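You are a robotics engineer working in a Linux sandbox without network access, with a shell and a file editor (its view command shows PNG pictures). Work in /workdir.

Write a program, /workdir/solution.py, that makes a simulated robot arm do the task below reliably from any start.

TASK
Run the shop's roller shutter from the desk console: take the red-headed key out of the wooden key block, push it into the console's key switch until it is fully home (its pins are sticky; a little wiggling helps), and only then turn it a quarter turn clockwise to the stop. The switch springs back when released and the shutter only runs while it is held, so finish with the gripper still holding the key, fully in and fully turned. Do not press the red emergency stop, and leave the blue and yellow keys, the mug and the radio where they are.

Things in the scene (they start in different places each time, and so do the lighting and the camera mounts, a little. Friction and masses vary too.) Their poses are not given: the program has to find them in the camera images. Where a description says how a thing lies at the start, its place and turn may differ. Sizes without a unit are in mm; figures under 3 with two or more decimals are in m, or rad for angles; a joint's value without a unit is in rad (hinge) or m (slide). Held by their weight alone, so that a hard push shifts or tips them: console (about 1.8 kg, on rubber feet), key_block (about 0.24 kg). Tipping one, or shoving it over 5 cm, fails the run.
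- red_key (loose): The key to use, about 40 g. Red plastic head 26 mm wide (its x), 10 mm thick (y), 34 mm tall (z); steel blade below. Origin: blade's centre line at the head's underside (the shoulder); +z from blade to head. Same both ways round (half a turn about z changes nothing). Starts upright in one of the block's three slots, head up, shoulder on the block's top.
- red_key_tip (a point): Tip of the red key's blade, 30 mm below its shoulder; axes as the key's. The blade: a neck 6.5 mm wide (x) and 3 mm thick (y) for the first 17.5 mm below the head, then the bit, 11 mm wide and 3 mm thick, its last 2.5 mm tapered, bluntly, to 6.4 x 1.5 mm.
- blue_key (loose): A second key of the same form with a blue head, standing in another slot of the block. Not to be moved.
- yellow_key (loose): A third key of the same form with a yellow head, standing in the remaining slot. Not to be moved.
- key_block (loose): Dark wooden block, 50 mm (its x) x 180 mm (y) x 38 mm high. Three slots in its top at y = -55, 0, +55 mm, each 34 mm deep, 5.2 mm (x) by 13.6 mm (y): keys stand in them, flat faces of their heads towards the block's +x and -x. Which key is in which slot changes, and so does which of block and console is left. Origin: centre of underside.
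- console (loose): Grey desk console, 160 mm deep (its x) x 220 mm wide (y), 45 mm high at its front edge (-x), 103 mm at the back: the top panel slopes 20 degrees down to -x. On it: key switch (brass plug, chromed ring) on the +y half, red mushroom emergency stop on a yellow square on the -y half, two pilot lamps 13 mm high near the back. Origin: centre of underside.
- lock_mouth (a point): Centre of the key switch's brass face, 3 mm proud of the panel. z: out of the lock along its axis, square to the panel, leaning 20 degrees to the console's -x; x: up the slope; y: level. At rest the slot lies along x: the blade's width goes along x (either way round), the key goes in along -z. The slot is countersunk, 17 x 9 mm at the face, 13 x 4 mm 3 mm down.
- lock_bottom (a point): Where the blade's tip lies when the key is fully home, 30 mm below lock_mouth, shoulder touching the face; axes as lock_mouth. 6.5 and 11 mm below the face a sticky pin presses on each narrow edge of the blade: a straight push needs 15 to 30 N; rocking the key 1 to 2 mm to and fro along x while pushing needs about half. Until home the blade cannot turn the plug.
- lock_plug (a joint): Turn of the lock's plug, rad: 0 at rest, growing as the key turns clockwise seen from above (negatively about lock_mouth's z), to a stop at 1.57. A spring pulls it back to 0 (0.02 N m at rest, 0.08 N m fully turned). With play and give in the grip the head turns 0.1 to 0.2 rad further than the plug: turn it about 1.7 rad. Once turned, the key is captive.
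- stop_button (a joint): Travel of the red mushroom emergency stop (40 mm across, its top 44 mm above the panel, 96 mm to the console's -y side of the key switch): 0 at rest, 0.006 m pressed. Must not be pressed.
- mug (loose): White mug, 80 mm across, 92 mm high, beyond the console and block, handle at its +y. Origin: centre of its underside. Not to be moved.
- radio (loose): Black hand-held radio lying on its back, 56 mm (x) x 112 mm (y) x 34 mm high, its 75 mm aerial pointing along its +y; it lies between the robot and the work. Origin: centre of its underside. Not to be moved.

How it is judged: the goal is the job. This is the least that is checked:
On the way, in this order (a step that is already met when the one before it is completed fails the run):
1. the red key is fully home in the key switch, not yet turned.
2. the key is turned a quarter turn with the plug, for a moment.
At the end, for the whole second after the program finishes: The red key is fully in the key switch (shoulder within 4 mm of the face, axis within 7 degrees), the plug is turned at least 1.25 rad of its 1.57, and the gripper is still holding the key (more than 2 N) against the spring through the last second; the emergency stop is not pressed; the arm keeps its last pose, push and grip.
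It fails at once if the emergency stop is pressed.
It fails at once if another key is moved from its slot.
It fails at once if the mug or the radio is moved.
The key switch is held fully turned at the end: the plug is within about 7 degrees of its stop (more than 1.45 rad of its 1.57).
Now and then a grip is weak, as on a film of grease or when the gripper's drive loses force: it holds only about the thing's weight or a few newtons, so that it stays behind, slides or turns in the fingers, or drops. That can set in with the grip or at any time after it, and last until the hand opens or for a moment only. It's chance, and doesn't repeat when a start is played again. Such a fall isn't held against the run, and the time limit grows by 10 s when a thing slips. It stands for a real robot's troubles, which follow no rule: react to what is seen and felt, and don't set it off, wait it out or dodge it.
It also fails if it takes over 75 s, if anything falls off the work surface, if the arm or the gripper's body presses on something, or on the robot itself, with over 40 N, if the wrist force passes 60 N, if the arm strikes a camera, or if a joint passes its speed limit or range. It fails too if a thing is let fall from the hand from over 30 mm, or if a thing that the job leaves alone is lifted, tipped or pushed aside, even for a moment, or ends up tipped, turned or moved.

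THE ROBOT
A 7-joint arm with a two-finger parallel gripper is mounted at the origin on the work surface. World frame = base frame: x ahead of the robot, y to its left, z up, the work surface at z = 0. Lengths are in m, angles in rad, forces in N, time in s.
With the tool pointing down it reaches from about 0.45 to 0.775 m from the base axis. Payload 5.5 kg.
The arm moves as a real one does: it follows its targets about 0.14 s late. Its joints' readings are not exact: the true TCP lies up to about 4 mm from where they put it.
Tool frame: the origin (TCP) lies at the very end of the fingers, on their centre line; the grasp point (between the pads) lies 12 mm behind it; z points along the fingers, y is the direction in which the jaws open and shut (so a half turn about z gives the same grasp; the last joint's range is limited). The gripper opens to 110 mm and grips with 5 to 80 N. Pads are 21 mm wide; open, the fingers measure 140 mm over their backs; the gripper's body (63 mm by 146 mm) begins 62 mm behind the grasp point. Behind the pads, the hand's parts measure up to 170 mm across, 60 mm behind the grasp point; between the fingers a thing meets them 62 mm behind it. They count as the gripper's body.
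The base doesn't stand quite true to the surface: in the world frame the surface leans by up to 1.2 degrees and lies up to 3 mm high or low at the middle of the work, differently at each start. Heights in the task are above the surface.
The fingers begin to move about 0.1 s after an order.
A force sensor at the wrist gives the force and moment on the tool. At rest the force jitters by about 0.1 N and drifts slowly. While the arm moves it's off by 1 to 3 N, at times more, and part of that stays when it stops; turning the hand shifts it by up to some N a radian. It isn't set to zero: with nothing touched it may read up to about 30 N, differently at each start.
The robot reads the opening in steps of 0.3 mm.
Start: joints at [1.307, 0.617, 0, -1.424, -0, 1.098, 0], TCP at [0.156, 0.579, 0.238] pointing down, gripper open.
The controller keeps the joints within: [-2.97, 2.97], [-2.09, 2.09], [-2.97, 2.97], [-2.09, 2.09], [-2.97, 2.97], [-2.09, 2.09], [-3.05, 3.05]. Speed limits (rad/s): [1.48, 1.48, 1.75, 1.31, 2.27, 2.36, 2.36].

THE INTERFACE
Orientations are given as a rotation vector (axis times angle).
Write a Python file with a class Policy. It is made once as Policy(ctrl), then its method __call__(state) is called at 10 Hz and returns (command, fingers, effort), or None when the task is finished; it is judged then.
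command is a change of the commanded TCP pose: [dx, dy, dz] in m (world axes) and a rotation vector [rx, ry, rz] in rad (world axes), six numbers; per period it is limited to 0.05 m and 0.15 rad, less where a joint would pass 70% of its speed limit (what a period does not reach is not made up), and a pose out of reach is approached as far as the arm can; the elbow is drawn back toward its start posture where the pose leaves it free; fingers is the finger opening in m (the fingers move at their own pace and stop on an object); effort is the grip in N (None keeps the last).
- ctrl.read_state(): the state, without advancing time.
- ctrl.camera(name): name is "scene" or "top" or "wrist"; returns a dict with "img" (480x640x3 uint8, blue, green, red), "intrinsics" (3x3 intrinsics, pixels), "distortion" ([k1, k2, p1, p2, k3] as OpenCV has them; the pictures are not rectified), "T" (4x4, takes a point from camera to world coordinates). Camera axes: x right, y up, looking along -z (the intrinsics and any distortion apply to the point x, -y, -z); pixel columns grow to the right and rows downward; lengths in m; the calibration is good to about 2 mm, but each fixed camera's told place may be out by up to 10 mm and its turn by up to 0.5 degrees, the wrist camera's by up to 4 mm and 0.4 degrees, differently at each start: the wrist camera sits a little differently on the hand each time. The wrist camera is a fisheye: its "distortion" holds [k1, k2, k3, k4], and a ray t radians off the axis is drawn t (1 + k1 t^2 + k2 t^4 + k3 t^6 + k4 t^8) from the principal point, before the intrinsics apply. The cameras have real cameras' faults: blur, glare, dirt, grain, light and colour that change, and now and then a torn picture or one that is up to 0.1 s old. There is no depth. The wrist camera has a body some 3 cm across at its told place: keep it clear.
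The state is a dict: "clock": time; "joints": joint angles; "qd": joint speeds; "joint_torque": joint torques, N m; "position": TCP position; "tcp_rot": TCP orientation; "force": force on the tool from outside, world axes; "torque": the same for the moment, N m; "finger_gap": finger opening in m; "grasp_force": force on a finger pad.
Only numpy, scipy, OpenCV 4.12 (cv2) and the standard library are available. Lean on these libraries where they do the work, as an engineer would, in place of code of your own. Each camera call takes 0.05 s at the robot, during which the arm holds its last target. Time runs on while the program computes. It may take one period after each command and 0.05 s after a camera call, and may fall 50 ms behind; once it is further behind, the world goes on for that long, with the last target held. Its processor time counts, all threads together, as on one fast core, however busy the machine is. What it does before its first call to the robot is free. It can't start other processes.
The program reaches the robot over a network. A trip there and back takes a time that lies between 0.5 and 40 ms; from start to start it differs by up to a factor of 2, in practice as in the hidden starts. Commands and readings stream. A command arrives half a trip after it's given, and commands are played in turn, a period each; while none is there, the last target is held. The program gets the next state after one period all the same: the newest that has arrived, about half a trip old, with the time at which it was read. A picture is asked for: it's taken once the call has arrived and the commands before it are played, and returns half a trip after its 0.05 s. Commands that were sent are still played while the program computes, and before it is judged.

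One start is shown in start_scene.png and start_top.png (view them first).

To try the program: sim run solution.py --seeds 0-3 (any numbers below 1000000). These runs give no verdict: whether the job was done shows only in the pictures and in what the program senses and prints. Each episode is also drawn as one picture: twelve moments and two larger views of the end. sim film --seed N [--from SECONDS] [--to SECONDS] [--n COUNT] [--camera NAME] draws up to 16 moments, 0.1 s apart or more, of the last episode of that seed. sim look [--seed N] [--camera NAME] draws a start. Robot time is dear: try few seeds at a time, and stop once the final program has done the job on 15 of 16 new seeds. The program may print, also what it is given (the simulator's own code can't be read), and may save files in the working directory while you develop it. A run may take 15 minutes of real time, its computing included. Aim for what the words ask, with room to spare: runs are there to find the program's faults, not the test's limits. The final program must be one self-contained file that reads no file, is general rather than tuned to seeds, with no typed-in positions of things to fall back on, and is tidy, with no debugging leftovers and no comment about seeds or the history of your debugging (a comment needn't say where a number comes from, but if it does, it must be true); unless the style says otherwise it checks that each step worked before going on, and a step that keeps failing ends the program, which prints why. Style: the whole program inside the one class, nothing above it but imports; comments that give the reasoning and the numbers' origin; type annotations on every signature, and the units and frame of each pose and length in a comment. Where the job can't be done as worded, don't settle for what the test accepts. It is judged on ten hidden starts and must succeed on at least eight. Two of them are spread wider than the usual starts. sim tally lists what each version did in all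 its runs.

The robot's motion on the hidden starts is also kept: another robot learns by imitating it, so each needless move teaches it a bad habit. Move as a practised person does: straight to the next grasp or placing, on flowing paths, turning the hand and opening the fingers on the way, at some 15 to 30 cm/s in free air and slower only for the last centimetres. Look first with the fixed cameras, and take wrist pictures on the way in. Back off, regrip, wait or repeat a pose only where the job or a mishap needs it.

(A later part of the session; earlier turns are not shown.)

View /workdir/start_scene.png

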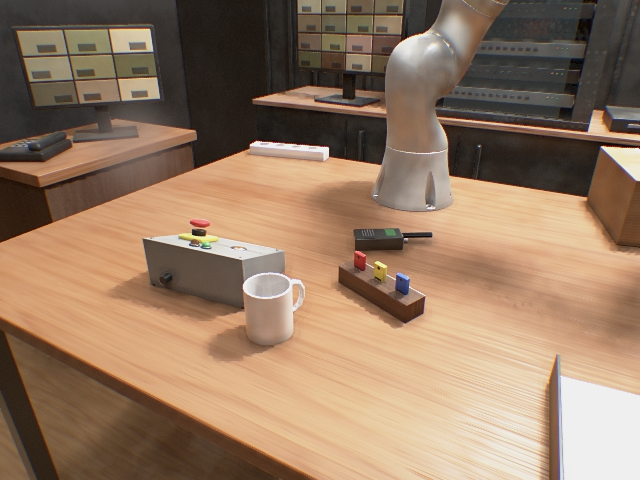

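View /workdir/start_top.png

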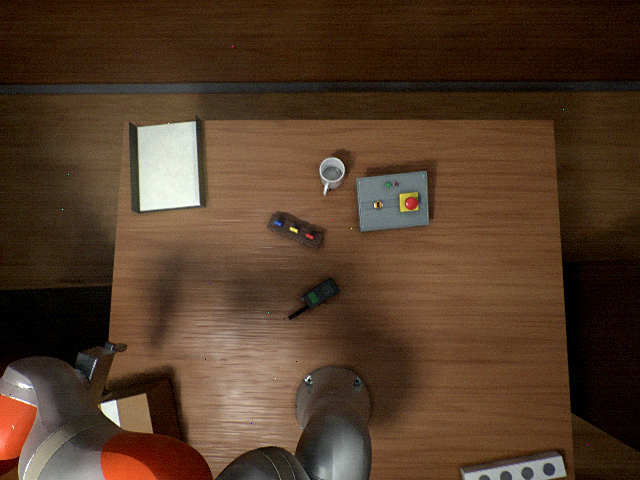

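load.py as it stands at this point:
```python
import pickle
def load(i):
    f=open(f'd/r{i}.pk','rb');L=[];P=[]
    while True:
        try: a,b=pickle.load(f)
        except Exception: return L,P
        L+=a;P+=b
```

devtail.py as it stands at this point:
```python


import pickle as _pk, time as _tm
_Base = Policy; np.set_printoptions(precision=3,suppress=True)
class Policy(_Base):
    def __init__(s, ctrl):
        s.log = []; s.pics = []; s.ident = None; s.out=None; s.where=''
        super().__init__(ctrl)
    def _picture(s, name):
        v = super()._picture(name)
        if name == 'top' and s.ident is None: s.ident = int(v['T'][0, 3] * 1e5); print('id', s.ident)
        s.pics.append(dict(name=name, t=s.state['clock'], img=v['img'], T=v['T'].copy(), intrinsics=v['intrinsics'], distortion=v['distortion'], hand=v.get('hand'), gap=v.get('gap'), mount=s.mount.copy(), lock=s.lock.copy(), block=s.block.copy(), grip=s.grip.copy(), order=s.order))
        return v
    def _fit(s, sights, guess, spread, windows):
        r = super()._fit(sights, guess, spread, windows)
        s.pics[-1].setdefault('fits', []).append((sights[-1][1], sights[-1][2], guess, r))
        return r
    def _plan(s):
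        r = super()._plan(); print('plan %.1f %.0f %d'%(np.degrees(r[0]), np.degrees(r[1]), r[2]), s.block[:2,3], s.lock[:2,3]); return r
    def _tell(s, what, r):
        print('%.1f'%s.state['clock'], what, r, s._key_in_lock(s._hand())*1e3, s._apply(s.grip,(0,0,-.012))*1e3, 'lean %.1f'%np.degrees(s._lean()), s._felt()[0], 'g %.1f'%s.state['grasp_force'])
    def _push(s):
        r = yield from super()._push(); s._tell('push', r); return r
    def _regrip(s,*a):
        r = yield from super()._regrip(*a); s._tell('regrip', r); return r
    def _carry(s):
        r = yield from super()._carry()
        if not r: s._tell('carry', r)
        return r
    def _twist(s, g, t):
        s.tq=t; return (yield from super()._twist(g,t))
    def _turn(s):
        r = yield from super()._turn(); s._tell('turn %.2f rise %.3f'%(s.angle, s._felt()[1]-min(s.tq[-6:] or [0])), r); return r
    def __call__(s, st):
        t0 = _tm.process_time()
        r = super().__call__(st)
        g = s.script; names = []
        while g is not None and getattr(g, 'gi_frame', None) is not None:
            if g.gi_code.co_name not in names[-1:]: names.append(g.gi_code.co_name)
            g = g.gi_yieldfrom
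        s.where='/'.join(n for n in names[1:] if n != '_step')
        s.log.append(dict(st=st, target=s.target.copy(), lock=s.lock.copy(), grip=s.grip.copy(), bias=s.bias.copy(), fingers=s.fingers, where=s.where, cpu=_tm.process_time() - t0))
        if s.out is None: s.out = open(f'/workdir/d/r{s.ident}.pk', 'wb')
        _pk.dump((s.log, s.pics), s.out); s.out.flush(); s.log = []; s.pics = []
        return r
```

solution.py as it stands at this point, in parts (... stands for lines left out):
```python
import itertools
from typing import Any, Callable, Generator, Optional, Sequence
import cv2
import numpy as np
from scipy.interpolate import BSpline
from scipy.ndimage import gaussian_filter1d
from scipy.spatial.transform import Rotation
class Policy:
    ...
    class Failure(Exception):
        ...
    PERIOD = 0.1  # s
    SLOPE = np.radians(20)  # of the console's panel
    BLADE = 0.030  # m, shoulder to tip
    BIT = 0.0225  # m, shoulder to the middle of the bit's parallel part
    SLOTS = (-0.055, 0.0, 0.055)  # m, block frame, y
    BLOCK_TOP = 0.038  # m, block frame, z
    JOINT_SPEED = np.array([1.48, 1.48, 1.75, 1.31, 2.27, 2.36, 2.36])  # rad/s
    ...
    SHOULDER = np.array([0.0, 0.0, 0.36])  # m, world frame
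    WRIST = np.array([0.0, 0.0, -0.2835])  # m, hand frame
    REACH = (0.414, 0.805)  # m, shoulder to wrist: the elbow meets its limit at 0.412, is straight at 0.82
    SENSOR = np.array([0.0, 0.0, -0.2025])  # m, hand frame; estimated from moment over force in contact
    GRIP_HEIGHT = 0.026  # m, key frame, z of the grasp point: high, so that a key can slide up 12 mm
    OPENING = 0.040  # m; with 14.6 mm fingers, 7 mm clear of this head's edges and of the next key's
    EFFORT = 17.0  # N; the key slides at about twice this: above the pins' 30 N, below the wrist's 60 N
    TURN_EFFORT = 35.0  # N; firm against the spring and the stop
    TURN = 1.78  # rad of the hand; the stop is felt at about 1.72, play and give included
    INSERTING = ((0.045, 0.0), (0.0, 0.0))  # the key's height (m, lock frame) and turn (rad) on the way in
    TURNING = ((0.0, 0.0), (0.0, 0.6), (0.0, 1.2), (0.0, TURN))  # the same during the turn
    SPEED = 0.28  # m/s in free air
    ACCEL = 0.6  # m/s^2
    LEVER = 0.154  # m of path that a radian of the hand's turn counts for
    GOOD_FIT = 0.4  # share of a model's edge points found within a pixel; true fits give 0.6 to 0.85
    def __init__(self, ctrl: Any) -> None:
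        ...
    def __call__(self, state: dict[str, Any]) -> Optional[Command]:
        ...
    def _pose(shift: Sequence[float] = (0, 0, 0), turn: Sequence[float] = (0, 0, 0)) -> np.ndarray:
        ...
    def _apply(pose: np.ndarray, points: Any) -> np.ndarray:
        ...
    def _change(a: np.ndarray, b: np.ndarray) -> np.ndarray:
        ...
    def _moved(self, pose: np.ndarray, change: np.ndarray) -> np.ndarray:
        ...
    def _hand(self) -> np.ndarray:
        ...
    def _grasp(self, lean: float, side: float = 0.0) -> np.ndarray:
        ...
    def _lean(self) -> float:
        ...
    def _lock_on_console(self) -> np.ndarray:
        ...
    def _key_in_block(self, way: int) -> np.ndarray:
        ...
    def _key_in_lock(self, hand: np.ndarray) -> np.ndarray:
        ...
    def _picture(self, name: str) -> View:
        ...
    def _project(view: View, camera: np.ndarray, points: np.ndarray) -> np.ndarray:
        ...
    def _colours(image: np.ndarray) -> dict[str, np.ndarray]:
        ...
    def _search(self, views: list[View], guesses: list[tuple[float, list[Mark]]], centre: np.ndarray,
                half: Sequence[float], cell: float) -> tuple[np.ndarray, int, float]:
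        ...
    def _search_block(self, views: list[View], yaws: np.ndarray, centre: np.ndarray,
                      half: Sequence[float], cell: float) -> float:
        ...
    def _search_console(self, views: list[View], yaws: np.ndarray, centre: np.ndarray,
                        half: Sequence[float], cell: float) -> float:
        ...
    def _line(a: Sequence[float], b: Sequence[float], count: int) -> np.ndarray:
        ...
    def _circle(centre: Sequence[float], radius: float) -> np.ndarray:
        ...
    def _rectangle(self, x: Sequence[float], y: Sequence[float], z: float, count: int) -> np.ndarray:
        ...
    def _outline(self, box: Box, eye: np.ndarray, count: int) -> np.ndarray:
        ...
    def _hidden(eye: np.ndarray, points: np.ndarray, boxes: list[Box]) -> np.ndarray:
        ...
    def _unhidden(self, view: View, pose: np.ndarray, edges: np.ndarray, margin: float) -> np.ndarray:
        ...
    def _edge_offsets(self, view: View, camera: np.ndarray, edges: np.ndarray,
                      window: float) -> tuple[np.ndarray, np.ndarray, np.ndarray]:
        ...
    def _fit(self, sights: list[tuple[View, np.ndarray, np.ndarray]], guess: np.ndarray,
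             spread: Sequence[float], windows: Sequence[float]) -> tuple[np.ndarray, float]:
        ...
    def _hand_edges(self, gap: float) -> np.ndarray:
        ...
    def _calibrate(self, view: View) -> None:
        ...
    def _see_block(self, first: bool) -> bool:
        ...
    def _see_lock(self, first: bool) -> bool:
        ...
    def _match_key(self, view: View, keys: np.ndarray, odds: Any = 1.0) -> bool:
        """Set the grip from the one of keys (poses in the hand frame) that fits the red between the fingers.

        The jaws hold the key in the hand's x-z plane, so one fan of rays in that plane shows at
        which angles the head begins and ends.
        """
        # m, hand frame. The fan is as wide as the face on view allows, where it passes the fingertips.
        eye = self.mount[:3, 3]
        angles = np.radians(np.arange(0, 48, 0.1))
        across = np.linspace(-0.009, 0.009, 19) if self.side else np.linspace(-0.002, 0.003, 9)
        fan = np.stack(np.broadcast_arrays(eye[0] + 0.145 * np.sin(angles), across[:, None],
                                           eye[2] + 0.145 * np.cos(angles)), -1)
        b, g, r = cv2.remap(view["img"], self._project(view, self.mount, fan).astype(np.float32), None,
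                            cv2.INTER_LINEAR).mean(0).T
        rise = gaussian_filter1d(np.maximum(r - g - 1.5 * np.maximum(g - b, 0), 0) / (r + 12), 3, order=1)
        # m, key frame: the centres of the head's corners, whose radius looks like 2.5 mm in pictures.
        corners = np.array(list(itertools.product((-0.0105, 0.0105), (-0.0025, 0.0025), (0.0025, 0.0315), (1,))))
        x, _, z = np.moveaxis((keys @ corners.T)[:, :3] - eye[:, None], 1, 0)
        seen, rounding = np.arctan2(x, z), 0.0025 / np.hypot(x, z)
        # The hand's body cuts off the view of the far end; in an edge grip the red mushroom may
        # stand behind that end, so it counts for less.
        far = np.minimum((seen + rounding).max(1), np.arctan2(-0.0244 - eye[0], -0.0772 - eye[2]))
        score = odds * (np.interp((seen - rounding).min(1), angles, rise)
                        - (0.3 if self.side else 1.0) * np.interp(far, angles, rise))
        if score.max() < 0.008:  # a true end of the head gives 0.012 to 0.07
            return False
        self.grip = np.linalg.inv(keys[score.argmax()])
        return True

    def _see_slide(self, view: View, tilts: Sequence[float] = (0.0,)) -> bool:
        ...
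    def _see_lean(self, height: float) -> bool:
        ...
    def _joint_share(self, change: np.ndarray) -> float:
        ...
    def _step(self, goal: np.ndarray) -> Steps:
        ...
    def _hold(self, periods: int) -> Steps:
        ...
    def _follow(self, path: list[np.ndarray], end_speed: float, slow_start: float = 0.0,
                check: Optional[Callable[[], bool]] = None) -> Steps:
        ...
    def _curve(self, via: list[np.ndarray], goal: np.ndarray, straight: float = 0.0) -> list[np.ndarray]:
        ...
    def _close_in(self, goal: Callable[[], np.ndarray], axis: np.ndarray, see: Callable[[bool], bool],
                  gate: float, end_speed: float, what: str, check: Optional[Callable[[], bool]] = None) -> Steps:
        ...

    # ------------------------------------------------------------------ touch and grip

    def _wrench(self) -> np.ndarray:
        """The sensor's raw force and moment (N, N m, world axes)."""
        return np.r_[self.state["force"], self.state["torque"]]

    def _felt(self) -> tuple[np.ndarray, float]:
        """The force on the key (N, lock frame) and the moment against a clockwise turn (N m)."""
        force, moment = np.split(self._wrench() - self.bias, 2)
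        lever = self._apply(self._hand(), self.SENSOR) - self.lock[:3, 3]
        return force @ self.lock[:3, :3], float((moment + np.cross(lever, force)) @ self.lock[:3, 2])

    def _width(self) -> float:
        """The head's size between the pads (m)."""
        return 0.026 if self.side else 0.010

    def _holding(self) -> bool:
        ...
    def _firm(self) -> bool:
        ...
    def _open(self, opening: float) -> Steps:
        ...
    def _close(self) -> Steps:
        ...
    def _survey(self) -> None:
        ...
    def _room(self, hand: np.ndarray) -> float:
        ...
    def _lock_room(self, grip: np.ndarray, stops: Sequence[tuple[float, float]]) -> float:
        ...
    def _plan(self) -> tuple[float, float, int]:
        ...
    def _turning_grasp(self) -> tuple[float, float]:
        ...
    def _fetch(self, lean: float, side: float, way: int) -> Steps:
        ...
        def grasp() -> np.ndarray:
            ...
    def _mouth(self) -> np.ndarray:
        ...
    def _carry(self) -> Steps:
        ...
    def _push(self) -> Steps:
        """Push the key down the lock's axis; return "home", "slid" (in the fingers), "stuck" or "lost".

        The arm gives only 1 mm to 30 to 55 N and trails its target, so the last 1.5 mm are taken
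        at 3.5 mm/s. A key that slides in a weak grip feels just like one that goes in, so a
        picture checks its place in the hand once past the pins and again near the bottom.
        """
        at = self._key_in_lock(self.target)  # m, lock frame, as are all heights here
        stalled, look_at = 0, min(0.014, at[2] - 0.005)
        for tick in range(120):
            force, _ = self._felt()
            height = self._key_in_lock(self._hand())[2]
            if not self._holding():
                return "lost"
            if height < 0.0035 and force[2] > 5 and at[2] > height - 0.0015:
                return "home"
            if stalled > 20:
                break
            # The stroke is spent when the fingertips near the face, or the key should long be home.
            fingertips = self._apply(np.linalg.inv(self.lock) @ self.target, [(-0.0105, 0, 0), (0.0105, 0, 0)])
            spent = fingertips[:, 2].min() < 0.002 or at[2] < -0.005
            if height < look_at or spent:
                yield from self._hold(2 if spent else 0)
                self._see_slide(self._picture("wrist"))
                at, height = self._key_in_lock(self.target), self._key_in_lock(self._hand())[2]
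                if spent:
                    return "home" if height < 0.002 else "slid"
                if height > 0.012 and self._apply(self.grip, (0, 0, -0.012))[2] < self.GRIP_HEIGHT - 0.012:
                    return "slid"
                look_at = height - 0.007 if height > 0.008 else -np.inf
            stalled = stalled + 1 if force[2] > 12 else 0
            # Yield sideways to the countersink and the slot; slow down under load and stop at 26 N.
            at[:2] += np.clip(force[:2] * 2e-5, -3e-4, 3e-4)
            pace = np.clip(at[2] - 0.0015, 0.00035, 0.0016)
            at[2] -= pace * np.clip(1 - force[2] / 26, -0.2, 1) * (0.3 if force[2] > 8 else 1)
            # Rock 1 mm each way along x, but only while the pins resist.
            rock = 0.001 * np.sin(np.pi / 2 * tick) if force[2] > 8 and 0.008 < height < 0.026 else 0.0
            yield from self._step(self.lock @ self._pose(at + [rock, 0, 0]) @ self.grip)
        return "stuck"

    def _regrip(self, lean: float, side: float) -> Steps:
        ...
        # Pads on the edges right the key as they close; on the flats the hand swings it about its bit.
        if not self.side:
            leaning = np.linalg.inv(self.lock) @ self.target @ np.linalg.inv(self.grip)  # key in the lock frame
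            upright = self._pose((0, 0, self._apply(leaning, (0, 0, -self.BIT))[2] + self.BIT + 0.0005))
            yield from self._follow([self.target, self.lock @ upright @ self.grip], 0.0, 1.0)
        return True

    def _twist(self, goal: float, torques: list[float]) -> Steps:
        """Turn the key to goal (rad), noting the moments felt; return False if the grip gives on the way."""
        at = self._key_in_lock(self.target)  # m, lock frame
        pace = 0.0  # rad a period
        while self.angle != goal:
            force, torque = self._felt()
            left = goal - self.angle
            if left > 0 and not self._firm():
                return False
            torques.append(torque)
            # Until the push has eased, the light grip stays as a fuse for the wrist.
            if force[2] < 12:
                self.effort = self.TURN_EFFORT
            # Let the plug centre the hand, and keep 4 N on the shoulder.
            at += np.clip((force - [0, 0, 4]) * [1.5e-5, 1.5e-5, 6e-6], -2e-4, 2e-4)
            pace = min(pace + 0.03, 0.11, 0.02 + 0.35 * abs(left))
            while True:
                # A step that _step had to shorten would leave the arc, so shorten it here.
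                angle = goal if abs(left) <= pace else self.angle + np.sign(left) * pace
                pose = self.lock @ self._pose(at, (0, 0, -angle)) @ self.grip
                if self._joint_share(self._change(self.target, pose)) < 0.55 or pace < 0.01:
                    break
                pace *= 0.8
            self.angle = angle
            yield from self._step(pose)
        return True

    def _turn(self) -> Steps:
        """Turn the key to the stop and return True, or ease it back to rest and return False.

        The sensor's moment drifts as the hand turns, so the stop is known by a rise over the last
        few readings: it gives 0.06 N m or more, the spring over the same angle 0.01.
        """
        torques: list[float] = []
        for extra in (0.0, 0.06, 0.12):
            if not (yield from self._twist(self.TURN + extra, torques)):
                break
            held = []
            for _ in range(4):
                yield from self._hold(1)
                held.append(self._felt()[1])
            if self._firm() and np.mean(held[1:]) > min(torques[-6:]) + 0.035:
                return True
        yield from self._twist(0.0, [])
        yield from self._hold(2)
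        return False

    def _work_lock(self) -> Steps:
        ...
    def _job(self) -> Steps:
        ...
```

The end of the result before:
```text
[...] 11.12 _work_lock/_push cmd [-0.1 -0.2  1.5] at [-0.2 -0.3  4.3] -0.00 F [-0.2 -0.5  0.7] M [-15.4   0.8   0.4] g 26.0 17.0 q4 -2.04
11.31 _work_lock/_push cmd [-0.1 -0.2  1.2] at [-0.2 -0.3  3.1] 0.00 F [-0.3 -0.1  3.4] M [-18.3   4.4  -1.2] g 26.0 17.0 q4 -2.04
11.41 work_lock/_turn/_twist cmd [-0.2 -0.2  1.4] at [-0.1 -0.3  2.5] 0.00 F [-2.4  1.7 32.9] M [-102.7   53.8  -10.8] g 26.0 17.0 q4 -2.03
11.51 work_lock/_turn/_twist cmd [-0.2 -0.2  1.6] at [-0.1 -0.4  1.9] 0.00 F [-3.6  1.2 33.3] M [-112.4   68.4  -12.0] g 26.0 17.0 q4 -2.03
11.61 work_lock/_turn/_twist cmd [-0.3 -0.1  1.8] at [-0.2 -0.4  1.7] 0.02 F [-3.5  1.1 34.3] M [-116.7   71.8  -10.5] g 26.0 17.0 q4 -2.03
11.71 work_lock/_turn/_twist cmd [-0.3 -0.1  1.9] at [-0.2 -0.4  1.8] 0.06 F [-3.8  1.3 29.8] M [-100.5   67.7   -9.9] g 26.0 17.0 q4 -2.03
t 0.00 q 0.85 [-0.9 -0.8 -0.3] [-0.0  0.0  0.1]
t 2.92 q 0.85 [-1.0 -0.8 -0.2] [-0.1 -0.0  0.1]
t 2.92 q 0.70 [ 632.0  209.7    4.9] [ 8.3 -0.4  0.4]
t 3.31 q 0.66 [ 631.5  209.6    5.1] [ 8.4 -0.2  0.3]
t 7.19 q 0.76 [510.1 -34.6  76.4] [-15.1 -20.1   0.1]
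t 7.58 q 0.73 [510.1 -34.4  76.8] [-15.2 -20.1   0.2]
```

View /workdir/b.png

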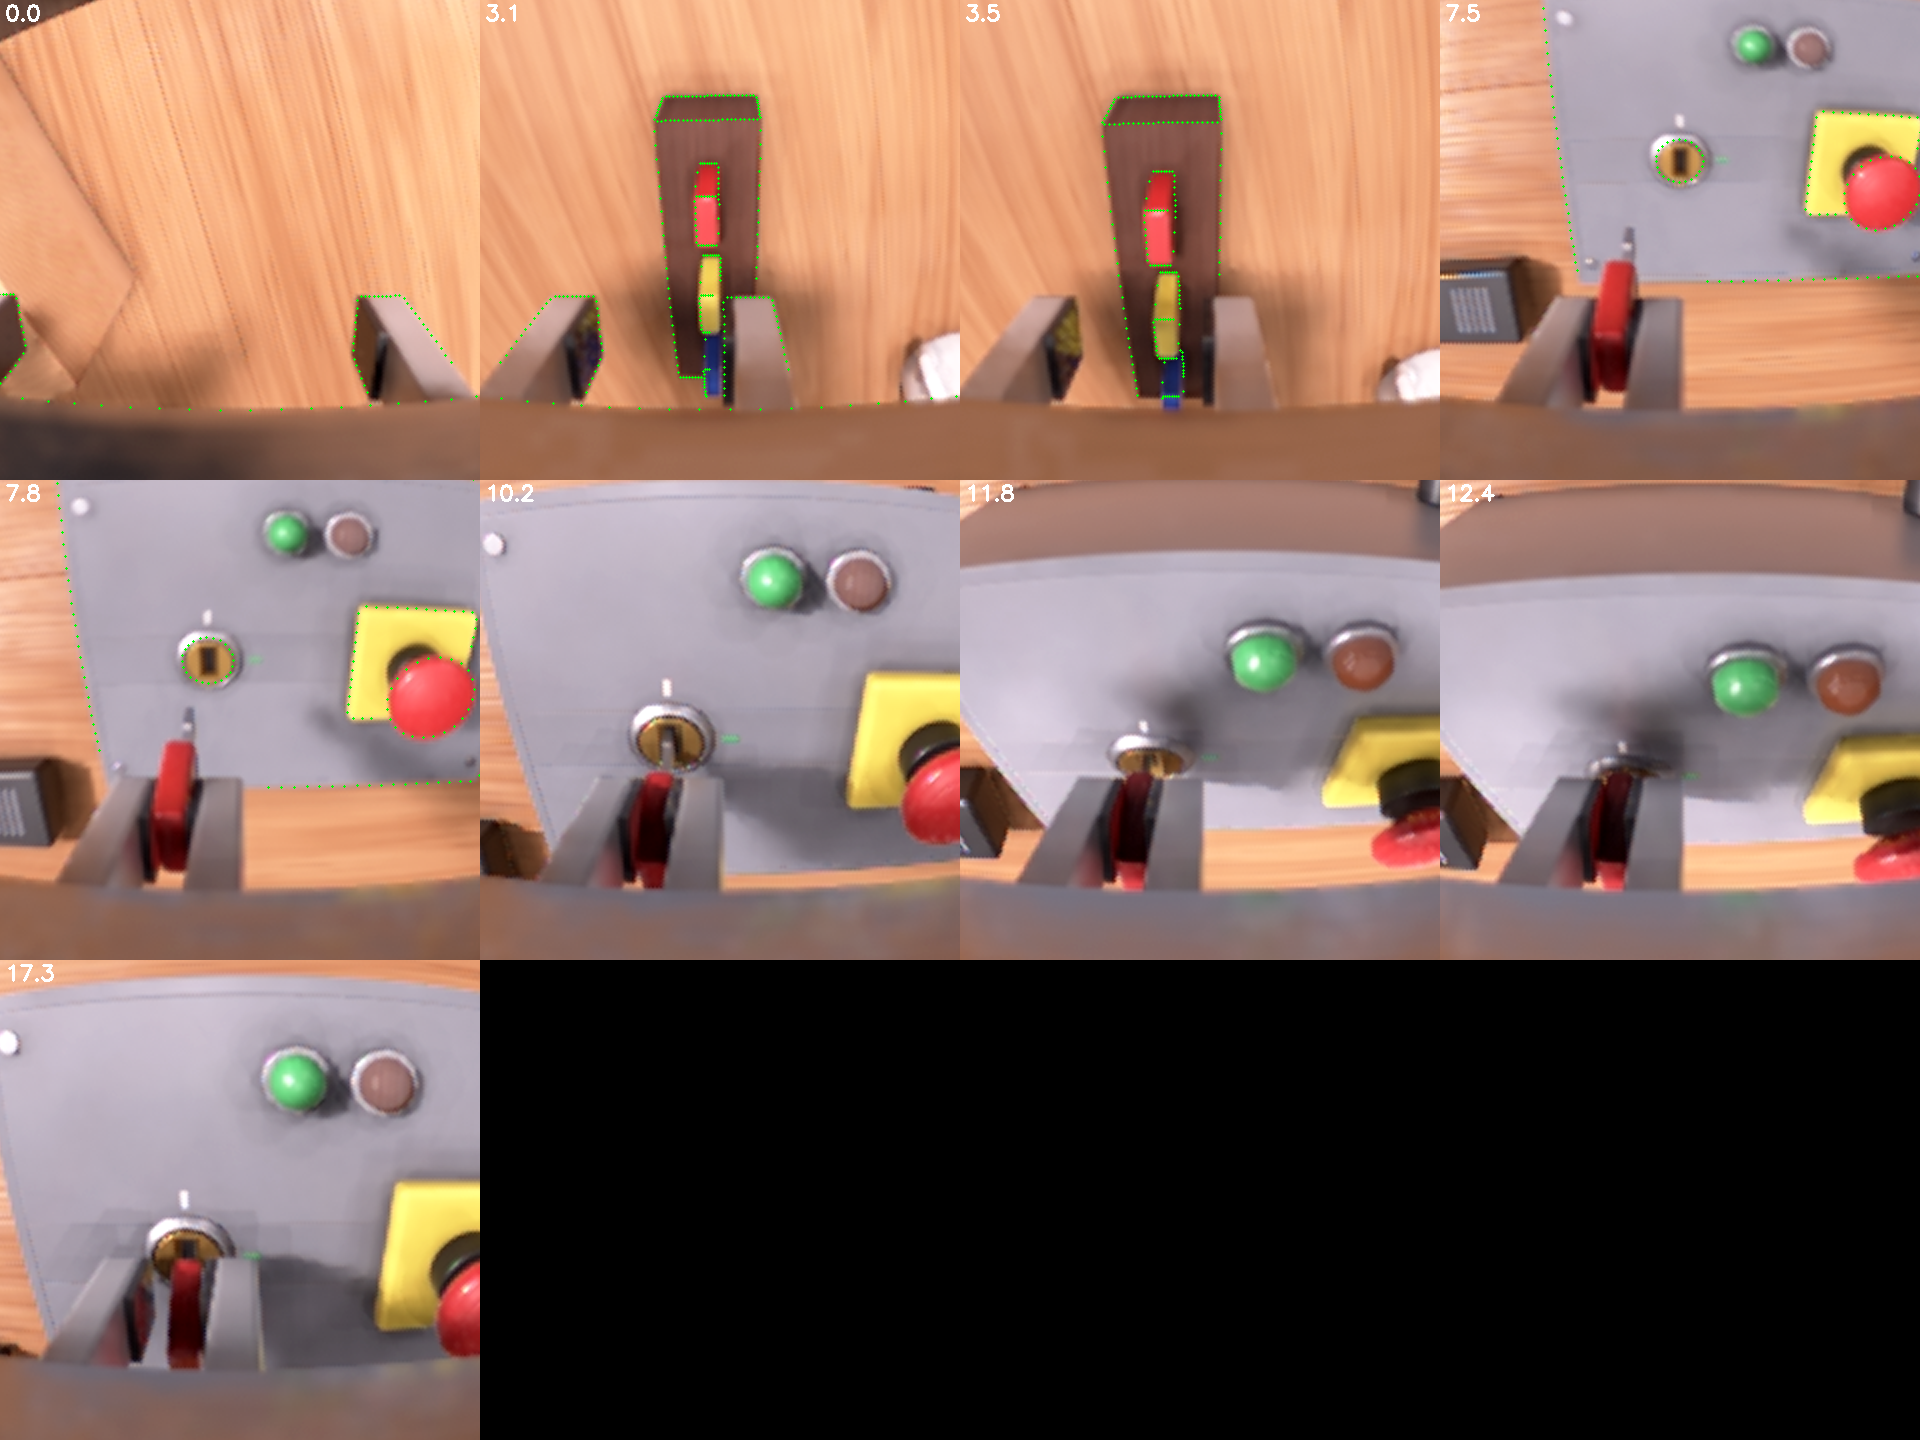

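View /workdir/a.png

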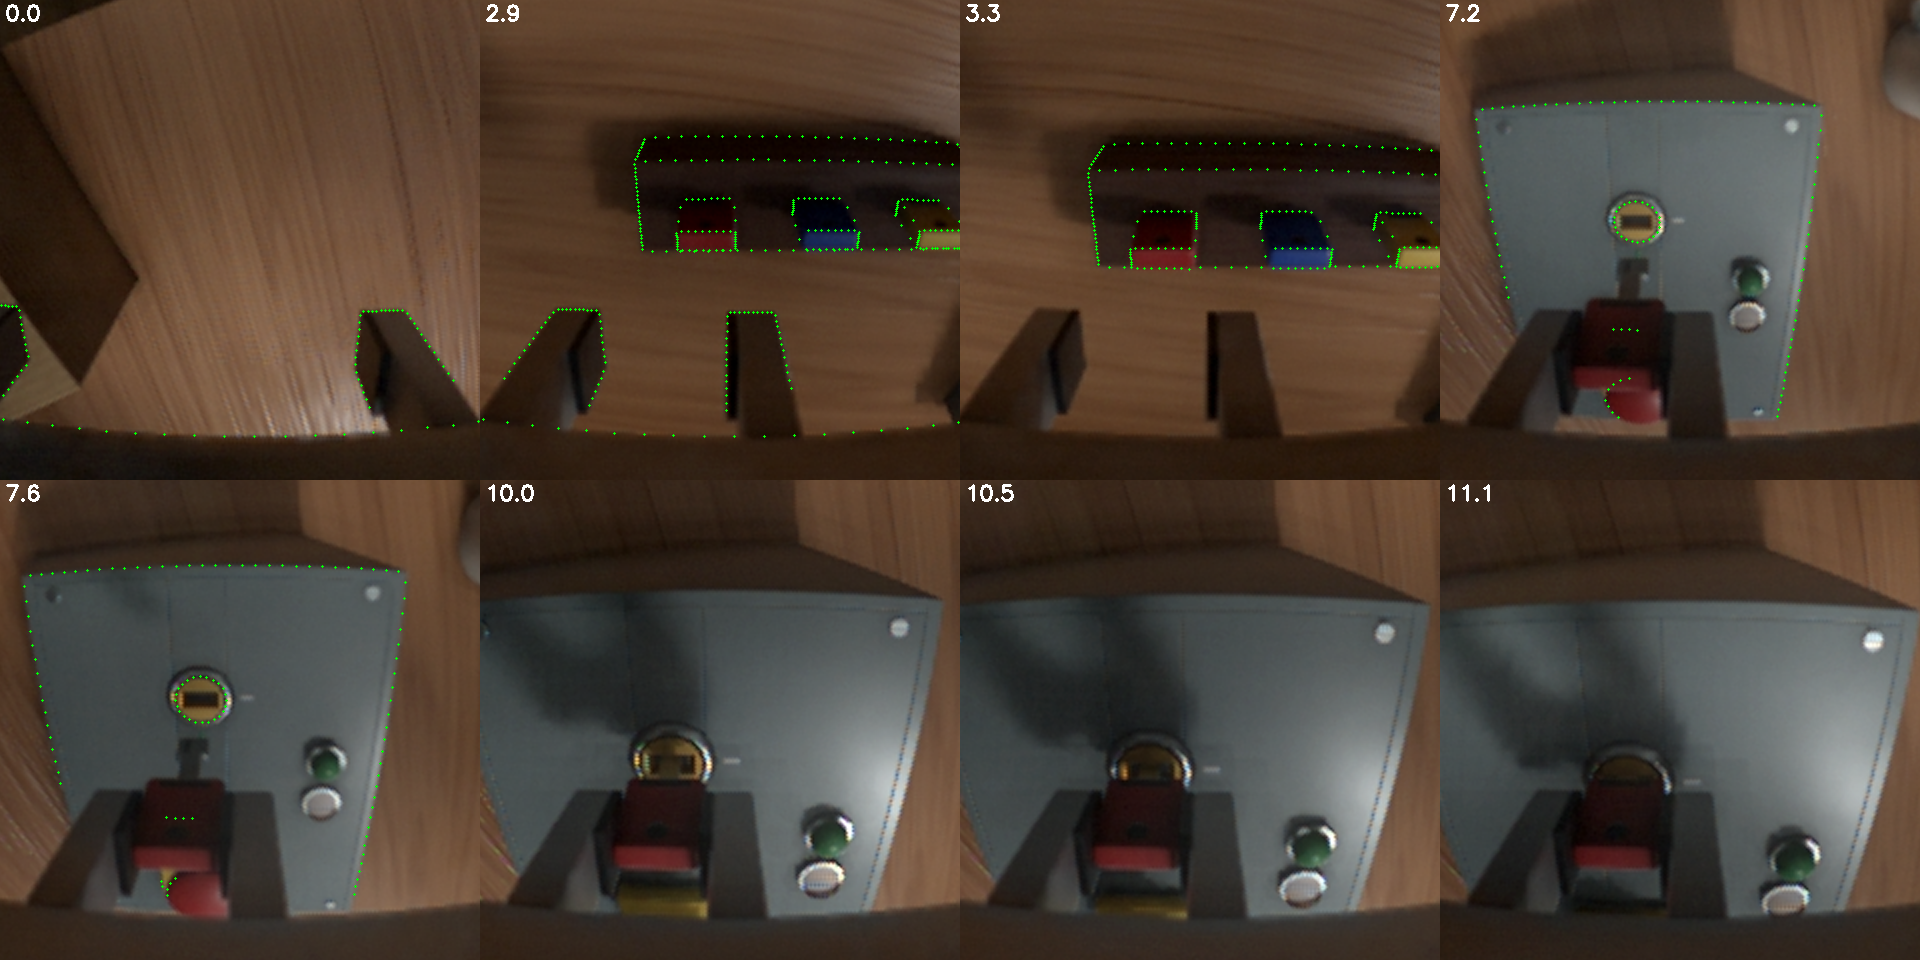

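```bash
cd /workdir && cat > tk.py <<'EOF'
import glob,os,numpy as np,cv2,re
from load import load
src=open('solution.py').read()
old="rise = gaussian_filter1d(np.maximum(r - g - 1.5 * np.maximum(g - b, 0), 0) / (r + 12), 3, order=1)"
assert old in src
pre="red = np.maximum(r - g - 1.5 * np.maximum(g - b, 0), 0); "
V={'now':old,'sat15':pre+"rise = gaussian_filter1d(red/(red+15), 3, order=1)",'sat30':pre+"rise = gaussian_filter1d(red/(red+30), 3, order=1)",
 'mix':pre+"rise = gaussian_filter1d(red/(red+.3*g+15), 3, order=1)"}
Ps={}
for k,v in V.items():
    d={};exec(src.replace(old,v),d);Ps[k]=d['Policy']
inv=np.linalg.inv;R={k:[] for k in V};S=[]
for f in sorted(glob.glob('d/r*.pk'),key=os.path.getmtime):
    try: log,pics=load(f[3:-3])
    except Exception as e: continue
    i=next((i for i,l in enumerate(log) if i and '_push' in log[i-1]['where'] and ('_turn' in l['where'] or '_regrip' in l['where'])),None)
    if i is None: continue
    l=log[i];t=l['st']['clock'];F=lambda l:((np.array(l['st']['force'])-l['bias'][:3])@l['lock'][:3,:3])[2]
    if F(l)<5: continue
    j=i
    while F(log[j-1])>4 and j>i-3: j-=1
    l=log[j];B=Ps['now'];H=B._pose(l['st']['position'],l['st']['tcp_rot'])
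    W=[p for p in pics if p['name']=='wrist' and t-2.2<p['t']<t and not p.get('fits')]
    if not W: continue
    side=np.pi/2*(l['st']['finger_gap']>.02);row=''
    for k,P in Ps.items():
        o=[]
        for p in W[-2:]:
            s=P.__new__(P);s.mount=p['mount'];s.side=side;s.grip=p['grip'].copy();s.lock=l['lock'];ok=s._see_slide(p)
            o.append(s._key_in_lock(H)[2]*1e3+F(l)/50 if ok else np.nan)
        R[k].append(o[-1]);row+=' | '+' '.join('%5.1f'%x for x in o).rjust(11)
    S.append(side>0);print(f[3:-3],'E' if side else 'f','%4.1f'%np.degrees(s._lean()),row)
S=np.array(S)
for k in R: a=np.array(R[k]);print(k,np.nanmean(a[~S]),np.nanstd(a[~S]),a[S])
EOF
python3 tk.py
```

```text
41511 f  0.0  |   0.1  -0.2 |   1.8   1.1 |   1.3   1.1 |   1.1   0.3
43549 f 20.0  |  -0.6  -0.6 |  -0.8  -0.6 |  -0.6  -0.6 |  -0.6  -0.6
39187 f  0.0  |  -0.6  -1.1 |  -0.6  -0.8 |  -0.6  -0.8 |  -0.6  -1.1
44017 f 20.0  |  -0.6  -0.8 |  -0.3  -0.6 |  -0.3  -0.6 |  -0.6  -0.6
40116 f  0.0  |  -2.2  -2.5 |  -1.5  -1.7 |  -1.7  -1.7 |  -1.7  -2.2
42912 f  0.0  |  -0.7  -0.2 |  -0.2   0.6 |  -0.4   0.1 |  -0.4   0.1
38933 f  0.0  |  -2.3  -2.3 |  -1.5  -1.5 |  -1.5  -1.5 |  -1.8  -1.8
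41902 f 22.5  |  -0.7  -0.7 |  -1.7  -1.2 |  -1.2  -0.9 |  -0.9  -0.9
41321 f  0.0  |   0.1   0.1 |   0.3   0.3 |   0.3   0.3 |   0.1   0.3
39814 f  0.0  |  -0.1  -0.1 |   0.4   0.6 |   0.6   0.6 |   0.1   0.1
45023 f  0.0  |  -1.5  -1.0 |  -1.7  -0.7 |  -1.7  -0.7 |  -1.7  -0.7
40400 f  2.5  |  -1.0  -1.0 |  -1.0  -0.5 |  -1.0  -0.7 |  -1.0  -1.0
41026 E 17.5  |   1.0   1.0 |   0.8   0.8 |   0.8   0.8 |   0.8   0.8
37201 f 20.0  |   0.1  -0.1 |  -0.4   0.1 |  -0.1  -0.1 |  -0.1  -0.1
38599 f 17.5  |   0.5  -0.0 |   0.7   0.7 |   0.5   0.5 |   0.5   0.5
39943 f  0.0  |  -0.8   0.2 |  -2.3   1.0 |  -0.8   0.5 |  -0.8   0.5
now -0.678175917617387 0.7785997291921062 [1.046814]
sat15 -0.21150925499963052 0.8805258801514746 [0.79681401]
sat30 -0.31150925349922637 0.7868625473651993 [0.79681401]
mix -0.4781759194278921 0.7988855454682309 [0.79681401]
```

```bash
cd /workdir && sed -i "s/and ('_turn' in l\['where'\] or '_regrip' in l\['where'\]))/and '_turn' in l['where'])/; s/for f in sorted(glob.glob('d\/r\*.pk'),key=os.path.getmtime):/for f in ['d\/r41129.pk','d\/r41026.pk','d\/r37915.pk']:/" tk.py && python3 tk.py; cat > pr.py <<'EOF'
import numpy as np,cv2
from load import load
from solution import Policy as P
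log,pics=load('41129');W=[p for p in pics if p['name']=='wrist'][-5:]
for p in W:
    eye=p['mount'][:3,3];a=np.radians(np.arange(17,40,.5));ac=np.linspace(-.009,.009,19)
    fan=np.stack(np.broadcast_arrays(eye[0]+.145*np.sin(a),ac[:,None],eye[2]+.145*np.cos(a)),-1)
    b,g,r=cv2.remap(p['img'],P._project(p,p['mount'],fan).astype(np.float32),None,1).mean(0).T
    print(p['t']);[print(' '.join('%3d'%x for x in c)) for c in (np.degrees(a)*10,r,g,b)]
EOF
python3 pr.py
```

```text
41129 E 12.5  |   1.6   3.1 |   1.9   2.1 |   1.6   1.6 |   1.6   2.1
41026 E 17.5  |   1.0   1.0 |   0.8   0.8 |   0.8   0.8 |   0.8   0.8
37915 f 41.0  |  -1.6  -1.1 |  -2.4  -1.9 |  -1.9  -1.6 |  -1.9  -1.9
now -1.1397102734963722 0.0 [3.10882761 1.046814  ]
sat15 -1.8897098929371565 0.0 [2.10882769 0.79681401]
sat30 -1.6397100197902315 0.0 [1.60882773 0.79681401]
mix -1.8897098929371565 0.0 [2.10882769 0.79681401]
7.1917
170 175 180 185 190 195 200 205 210 215 220 225 230 235 240 245 250 255 260 265 270 275 280 285 290 295 299 305 310 315 320 325 330 335 340 345 350 355 360 365 370 375 380 385 390 395
 77  75  74  67  60  59  60  67  66  64  63  61  55  31  28  37  38  36  34  32  30  29  28  26  22  20  20  19  27  53  71  77  79  85  84  77  78  80  81  82  87 101 108 108  94  59
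 83  82  83  73  65  63  63  70  68  67  64  62  51  22  15  16  15  14  13  12  11  11  11  10   9   9   8   6   8  18  24  25  26  35  45  39  39  41  42  45  52  67  80  81  71  45
 81  81  81  71  64  62  62  68  68  65  62  59  47  19  13  14  12  10  10   9   8   7   8   7   6   6   5   4   8  18  23  25  27  35  44  39  39  41  43  46  50  58  64  64  54  35
7.575
170 175 180 185 190 195 200 205 210 215 220 225 230 235 240 245 250 255 260 265 270 275 280 285 290 295 299 305 310 315 320 325 330 335 340 345 350 355 360 365 370 375 380 385 390 395
 63  61  60  55  50  50  51  56  56  56  56  56  53  30  29  37  39  37  36  36  35  36  35  34  30  28  28  30  38  65  83  90  93  97  87  77  80  83  87  90  92  95  97 101 103  72
 67  67  68  60  54  54  55  61  61  60  60  60  52  24  18  19  18  18  18  18  17  18  18  19  19  19  18  18  19  29  35  37  38  48  58  53  51  50  50  50  52  55  57  63  70  54
 66  67  66  59  53  53  54  61  62  61  60  59  49  23  16  17  16  16  16  16  16  16  16  16  15  16  16  16  17  28  35  36  38  45  51  44  43  45  47  49  52  56  57  61  63  47
9.9583
170 175 180 185 190 195 200 205 210 215 220 225 230 235 240 245 250 255 260 265 270 275 280 285 290 295 299 305 310 315 320 325 330 335 340 345 350 355 360 365 370 375 380 385 390 395
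 33  39  40  40  49  62  69  62  59  58  54  57  64  27  30  39  39  37  36  35  35  34  33  30  26  25  26  29  45  80  93  97  99  94  59  34  24  21  31  44  51  66  76  73  67  51
 35  39  41  37  43  55  56  51  51  51  49  52  55  20  20  21  19  18  18  17  17  17  18  19  17  15  15  14  18  32  35  36  37  48  42  35  25  21  28  37  43  54  61  59  55  45
 34  38  40  31  28  33  37  35  34  33  34  38  40  18  19  20  18  17  16  16  16  15  16  17  16  15  14  13  18  32  35  36  38  47  40  33  23  17  16  17  19  23  26  24  30  35
10.5417
170 175 180 185 190 195 200 205 210 215 220 225 230 235 240 245 250 255 260 265 270 275 280 285 290 295 299 305 310 315 320 325 330 335 340 345 350 355 360 365 370 375 380 385 390 395
 26  23  27  33  30  28  35  39  37  36  43  49  44  23  26  35  35  34  34  32  32  32  31  28  23  23  23  27  42  76  89  94  96  92  65  44  41  34  23  19  31  44  54  65  60  52
 29  25  28  35  30  26  29  31  30  31  37  41  37  18  16  17  16  15  16  15  15  15  16  16  15  15  14  14  17  30  34  35  36  48  51  47  44  36  25  20  27  35  42  51  50  46
 29  25  28  34  29  21  20  21  20  22  27  28  28  17  16  16  15  14  15  14  14  15  16  16  14  13  12  12  17  30  33  34  37  49  51  47  43  35  24  17  17  17  18  24  30  36
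11.125
170 175 180 185 190 195 200 205 210 215 220 225 230 235 240 245 250 255 260 265 270 275 280 285 290 295 299 305 310 315 320 325 330 335 340 345 350 355 360 365 370 375 380 385 390 395
 39  37  35  33  29  34  42  39  35  36  37  35  31  22  25  32  32  31  29  30  28  27  26  23  19  17  18  21  35  64  75  78  80  77  66  53  46  42  38  34  27  16  16  19  28  35
 42  39  38  36  31  36  44  39  30  29  30  27  26  17  16  16  15  14  14  14  13  14  13  13  11  10  10   9  12  23  26  26  28  42  59  58  51  46  42  37  29  17  15  17  24  32
 41  40  38  36  31  36  43  36  24  19  19  18  19  14  14  14  13  14  14  13  13  13  12  12  10   9   9   9  12  24  26  27  29  43  59  58  51  46  41  36  27  15  13  11  17  27
```

```bash
cd /workdir && cat > tt.py <<'EOF'
import glob,os,numpy as np
from load import load
from solution import Policy as P
from scipy.spatial.transform import Rotation as R
inv=np.linalg.inv
for f in sorted(glob.glob('d/r*.pk'),key=os.path.getmtime):
    try: log,pics=load(f[3:-3])
    except Exception: continue
    if '_turn' not in log[-2]['where']: continue
    A=[];T=[]
    for l in log[-22:]:
        s=P.__new__(P);s.state=l['st'];s.lock=l['lock'];s.bias=l['bias']
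        A.append(-R.from_matrix((inv(l['lock'])@s._hand()@inv(l['grip']))[:3,:3]).as_rotvec()[2]);T.append(s._felt()[1])
    A=np.array(A);T=np.array(T);o=''
    for lo,hi in((1.1,1.66),(1.2,1.66),(1.3,1.66)):
        m=(A>lo)&(A<hi);c=np.polyfit(A[m],T[m],1);o+=' | n%d slope %5.2f exc %.3f'%(m.sum(),c[0],np.mean(T[-3:]-np.polyval(c,A[-3:])))
    print(f[3:-3],'%.2f'%A[-1],'E' if log[-1]['st']['finger_gap']>.02 else 'f',o)
EOF
python3 tt.py
```

```text
41511 1.78 f  | n6 slope -0.25 exc 0.051 | n5 slope -0.30 exc 0.066 | n4 slope -0.36 exc 0.079
43549 1.78 f  | n6 slope -0.47 exc 0.340 | n5 slope -0.37 exc 0.315 | n4 slope -0.78 exc 0.411
39187 1.78 f  | n6 slope  0.11 exc 0.133 | n5 slope  0.14 exc 0.125 | n4 slope  0.17 exc 0.117
44017 1.84 f  | n5 slope -0.69 exc 0.172 | n5 slope -0.69 exc 0.172 | n4 slope -0.74 exc 0.190
40116 1.78 f  | n6 slope  0.11 exc 0.091 | n5 slope  0.11 exc 0.093 | n4 slope  0.10 exc 0.094
42912 1.78 f  | n5 slope -0.07 exc 0.090 | n5 slope -0.07 exc 0.090 | n4 slope -0.07 exc 0.089
38933 1.78 f  | n6 slope  0.25 exc 0.098 | n5 slope  0.24 exc 0.101 | n4 slope  0.21 exc 0.108
41902 1.78 f  | n5 slope -0.26 exc 0.177 | n5 slope -0.26 exc 0.177 | n4 slope -0.07 exc 0.127
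41321 1.78 f  | n6 slope  0.42 exc 0.071 | n5 slope  0.40 exc 0.077 | n4 slope  0.35 exc 0.088
39814 1.78 f  | n6 slope  0.50 exc 0.087 | n5 slope  0.48 exc 0.091 | n4 slope  0.46 exc 0.097
45023 1.78 f  | n6 slope -0.04 exc 0.119 | n5 slope -0.03 exc 0.115 | n4 slope -0.03 exc 0.115
40400 1.78 f  | n6 slope  0.21 exc 0.046 | n5 slope  0.16 exc 0.059 | n4 slope  0.12 exc 0.069
41026 1.78 E  | n5 slope  0.31 exc 0.051 | n5 slope  0.31 exc 0.051 | n4 slope  0.15 exc 0.091
37201 1.78 E  | n6 slope  0.13 exc 0.085 | n5 slope -0.01 exc 0.126 | n4 slope -0.11 exc 0.149
38599 1.78 f  | n6 slope  0.26 exc 0.157 | n5 slope  0.08 exc 0.206 | n4 slope  0.02 exc 0.219
39943 1.78 f  | n6 slope  0.62 exc 0.124 | n5 slope  0.61 exc 0.125 | n4 slope  0.62 exc 0.122
41129 1.78 E  | n6 slope  0.16 exc 0.116 | n5 slope  0.17 exc 0.113 | n4 slope  0.20 exc 0.108
37915 1.78 f  | n6 slope -0.01 exc 0.112 | n5 slope  0.02 exc 0.105 | n4 slope  0.09 exc 0.088
```

```bash
cd /workdir && python3 - <<'EOF'
s=open('solution.py').read()
def rep(a,b):
    global s
    assert s.count(a)==1,(s.count(a),a)
    s=s.replace(a,b)
rep('''        rise = gaussian_filter1d(np.maximum(r - g - 1.5 * np.maximum(g - b, 0), 0) / (r + 12), 3, order=1)
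''','''        # Redness is made to level off, so that a shadow across the head is a smaller step than its ends.
        red = np.maximum(r - g - 1.5 * np.maximum(g - b, 0), 0)
        rise = gaussian_filter1d(red / (red + 30), 3, order=1)
''')
rep("if score.max() < 0.008:  # a true end of the head gives 0.012 to 0.07","if score.max() < 0.008:  # no more than grain gives")
rep('''            if height < 0.0035 and force[2] > 5 and at[2] > height - 0.0015:
''','''            # The bit is past both pins at 6.5 mm; below that only the bottom can stop a slow key.
            if height < 0.005 and force[2] > 5 and at[2] > height - 0.0015:
''')
rep('''    def _felt(self) -> tuple[np.ndarray, float]:
        """The force on the key (N, lock frame) and the moment against a clockwise turn (N m)."""
        force, moment = np.split(self._wrench() - self.bias, 2)
        lever = self._apply(self._hand(), self.SENSOR) - self.lock[:3, 3]
        return force @ self.lock[:3, :3], float((moment + np.cross(lever, force)) @ self.lock[:3, 2])
''','''    def _force(self) -> np.ndarray:
        """The force on the key (N, lock frame)."""
        return (self._wrench() - self.bias)[:3] @ self.lock[:3, :3]

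    def _spring(self) -> tuple[float, float]:
        """The hand's measured clockwise turn about the lock's axis (rad), and the moment against it (N m)."""
        key = np.linalg.inv(self.lock) @ self._hand() @ np.linalg.inv(self.grip)  # in the lock frame
        force, moment = np.split(self._wrench() - self.bias, 2)
        lever = self._apply(self._hand(), self.SENSOR) - self.lock[:3, 3]
        return float(np.arctan2(key[0, 1], key[0, 0])), float((moment + np.cross(lever, force)) @ self.lock[:3, 2])
''')
rep("force, _ = self._felt()","force = self._force()")
rep('''    def _twist(self, goal: float, torques: list[float]) -> Steps:
        """Turn the key to goal (rad), noting the moments felt; return False if the grip gives on the way."""''',
'''    def _twist(self, goal: float, readings: list[tuple[float, float]]) -> Steps:
        """Turn the key to goal (rad), noting what _spring reads; return False if the grip gives on the way."""''')
rep("force, torque = self._felt()","force = self._force()")
rep("torques.append(torque)","readings.append(self._spring())")
a=s.index("        The sensor's moment drifts as the hand turns");b=s.index("        yield from self._twist(0.0, [])")
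s=s[:a]+'''        The sensor's moment drifts with the hand's turn by more than the spring's, so the stop is
        known by a rise over the trend of the free turn just before it; it measured 0.05 to 0.3 N m.
        """
        readings: list[tuple[float, float]] = []
        for extra in (0.0, 0.06, 0.12):
            if not (yield from self._twist(self.TURN + extra, readings)):
                break
            for _ in range(4):
                yield from self._hold(1)
                readings.append(self._spring())
            angles, moments = np.transpose(readings)
            free = (angles > 1.2) & (angles < 1.66)
            if self._firm() and free.sum() > 2:
                rise = moments - np.polyval(np.polyfit(angles[free], moments[free], 1), angles)
                if rise[-3:].mean() > 0.03:
                    return True
'''+s[b:]
open('solution.py','w').write(s)
d=open('devtail.py').read()
d=d.replace("s._felt()[0]","s._force()").replace("s._tell('turn %.2f rise %.3f'%(s.angle, s._felt()[1]-min(s.tq[-6:] or [0])), r); return r","""x=0
        if r: A,M=np.transpose(s.tq);f=(A>1.2)&(A<1.66);x=(M-np.polyval(np.polyfit(A[f],M[f],1),A))[-3:].mean()
        s._tell('turn %.2f rise %.3f'%(s._spring()[0], x), r); return r""")
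open('devtail.py','w').write(d)
EOF
./go 25-30
```

```text
seed 25: ran (16.28 s, 0.06 s of it while the program computed)
  peaks (forces smoothed over 0.04 s; joint_speed as a share of its limit): {'wrist_N': 22.87, 'joint_speed': 0.62}
  printed:
    id 41512
    plan 0.0 0 1 [ 0.372 -0.312] [0.541 0.08 ]
    12.6 push home [-0.032 -0.149  0.29 ] [ 0.    0.   24.25] lean 0.0 [-1.119 -0.967 13.533] g 17.0
    15.0 turn 1.78 rise 0.107 True [-0.343 -0.157  0.563] [ 0.    0.   24.25] lean 0.0 [-1.02  -0.228  3.94 ] g 35.0
seed 26: ran (15.16 s, 0.07 s of it while the program computed)
  peaks (forces smoothed over 0.04 s; joint_speed as a share of its limit): {'wrist_N': 21.58, 'joint_speed': 0.47}
  printed:
    id 42682
    plan 5.0 90 -1 [ 0.588 -0.088] [0.469 0.231]
    11.4 push home [-0.085 -0.191  1.543] [ 0.   0.  24.5] lean 5.0 [-0.357 -0.905  5.7  ] g 17.0
    13.8 turn 1.78 rise 0.102 True [-0.549  0.445  1.608] [ 0.   0.  24.5] lean 5.0 [-0.803  1.851  3.406] g 35.0
seed 27: ran (14.71 s, 0.11 s of it while the program computed)
  peaks (forces smoothed over 0.04 s; joint_speed as a share of its limit): {'wrist_N': 19.89, 'joint_speed': 0.51}
  printed:
    id 38638
    plan 0.0 0 1 [0.664 0.092] [ 0.566 -0.164]
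    11.0 push home [-0.411  0.132  1.202] [ 0.  0. 26.] lean 0.0 [-1.239  0.62   7.903] g 17.0
    13.4 turn 1.78 rise 0.088 True [-0.755 -0.022  1.482] [ 0.  0. 26.] lean 0.0 [-1.31   0.193  4.192] g 35.0
seed 28: ran (11.81 s, 0.11 s of it while the program computed)
  peaks (forces smoothed over 0.04 s; joint_speed as a share of its limit): {'wrist_N': 1.72, 'joint_speed': 0.38}
  printed:
    id 37594
    plan 0.0 0 1 [ 0.452 -0.28 ] [0.627 0.172]
    Stopped: no steady view of the red key in its slot, or it is out of reach
seed 29: ran (16.57 s, 0.07 s of it while the program computed)
  peaks (forces smoothed over 0.04 s; joint_speed as a share of its limit): {'wrist_N': 17.08, 'joint_speed': 0.63}
  printed:
    id 42610
    plan 0.0 0 1 [ 0.436 -0.256] [0.606 0.14 ]
    12.8 push home [ 0.141  0.154 -2.468] [ 0.    0.   24.25] lean 0.0 [-0.849 -0.585 10.968] g 17.0
    15.2 turn 1.78 rise 0.078 True [ 0.721  0.514 -2.216] [ 0.    0.   24.25] lean 0.0 [2.079 0.126 3.782] g 35.0
seed 30: ran (16.51 s, 0.06 s of it while the program computed)
  peaks (forces smoothed over 0.04 s; joint_speed as a share of its limit): {'wrist_N': 21.26, 'joint_speed': 0.63}
  printed:
    id 39837
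    plan 0.0 0 1 [ 0.504 -0.208] [0.444 0.324]
    12.8 push home [-0.317  0.23  -0.344] [ 0.    0.   25.75] lean 0.0 [-1.352 -0.572  8.532] g 17.0
    15.2 turn 1.78 rise 0.087 True [-0.413  0.316 -0.164] [ 0.    0.   25.75] lean 0.0 [-0.21  -0.456  3.357] g 35.0
6 run
```

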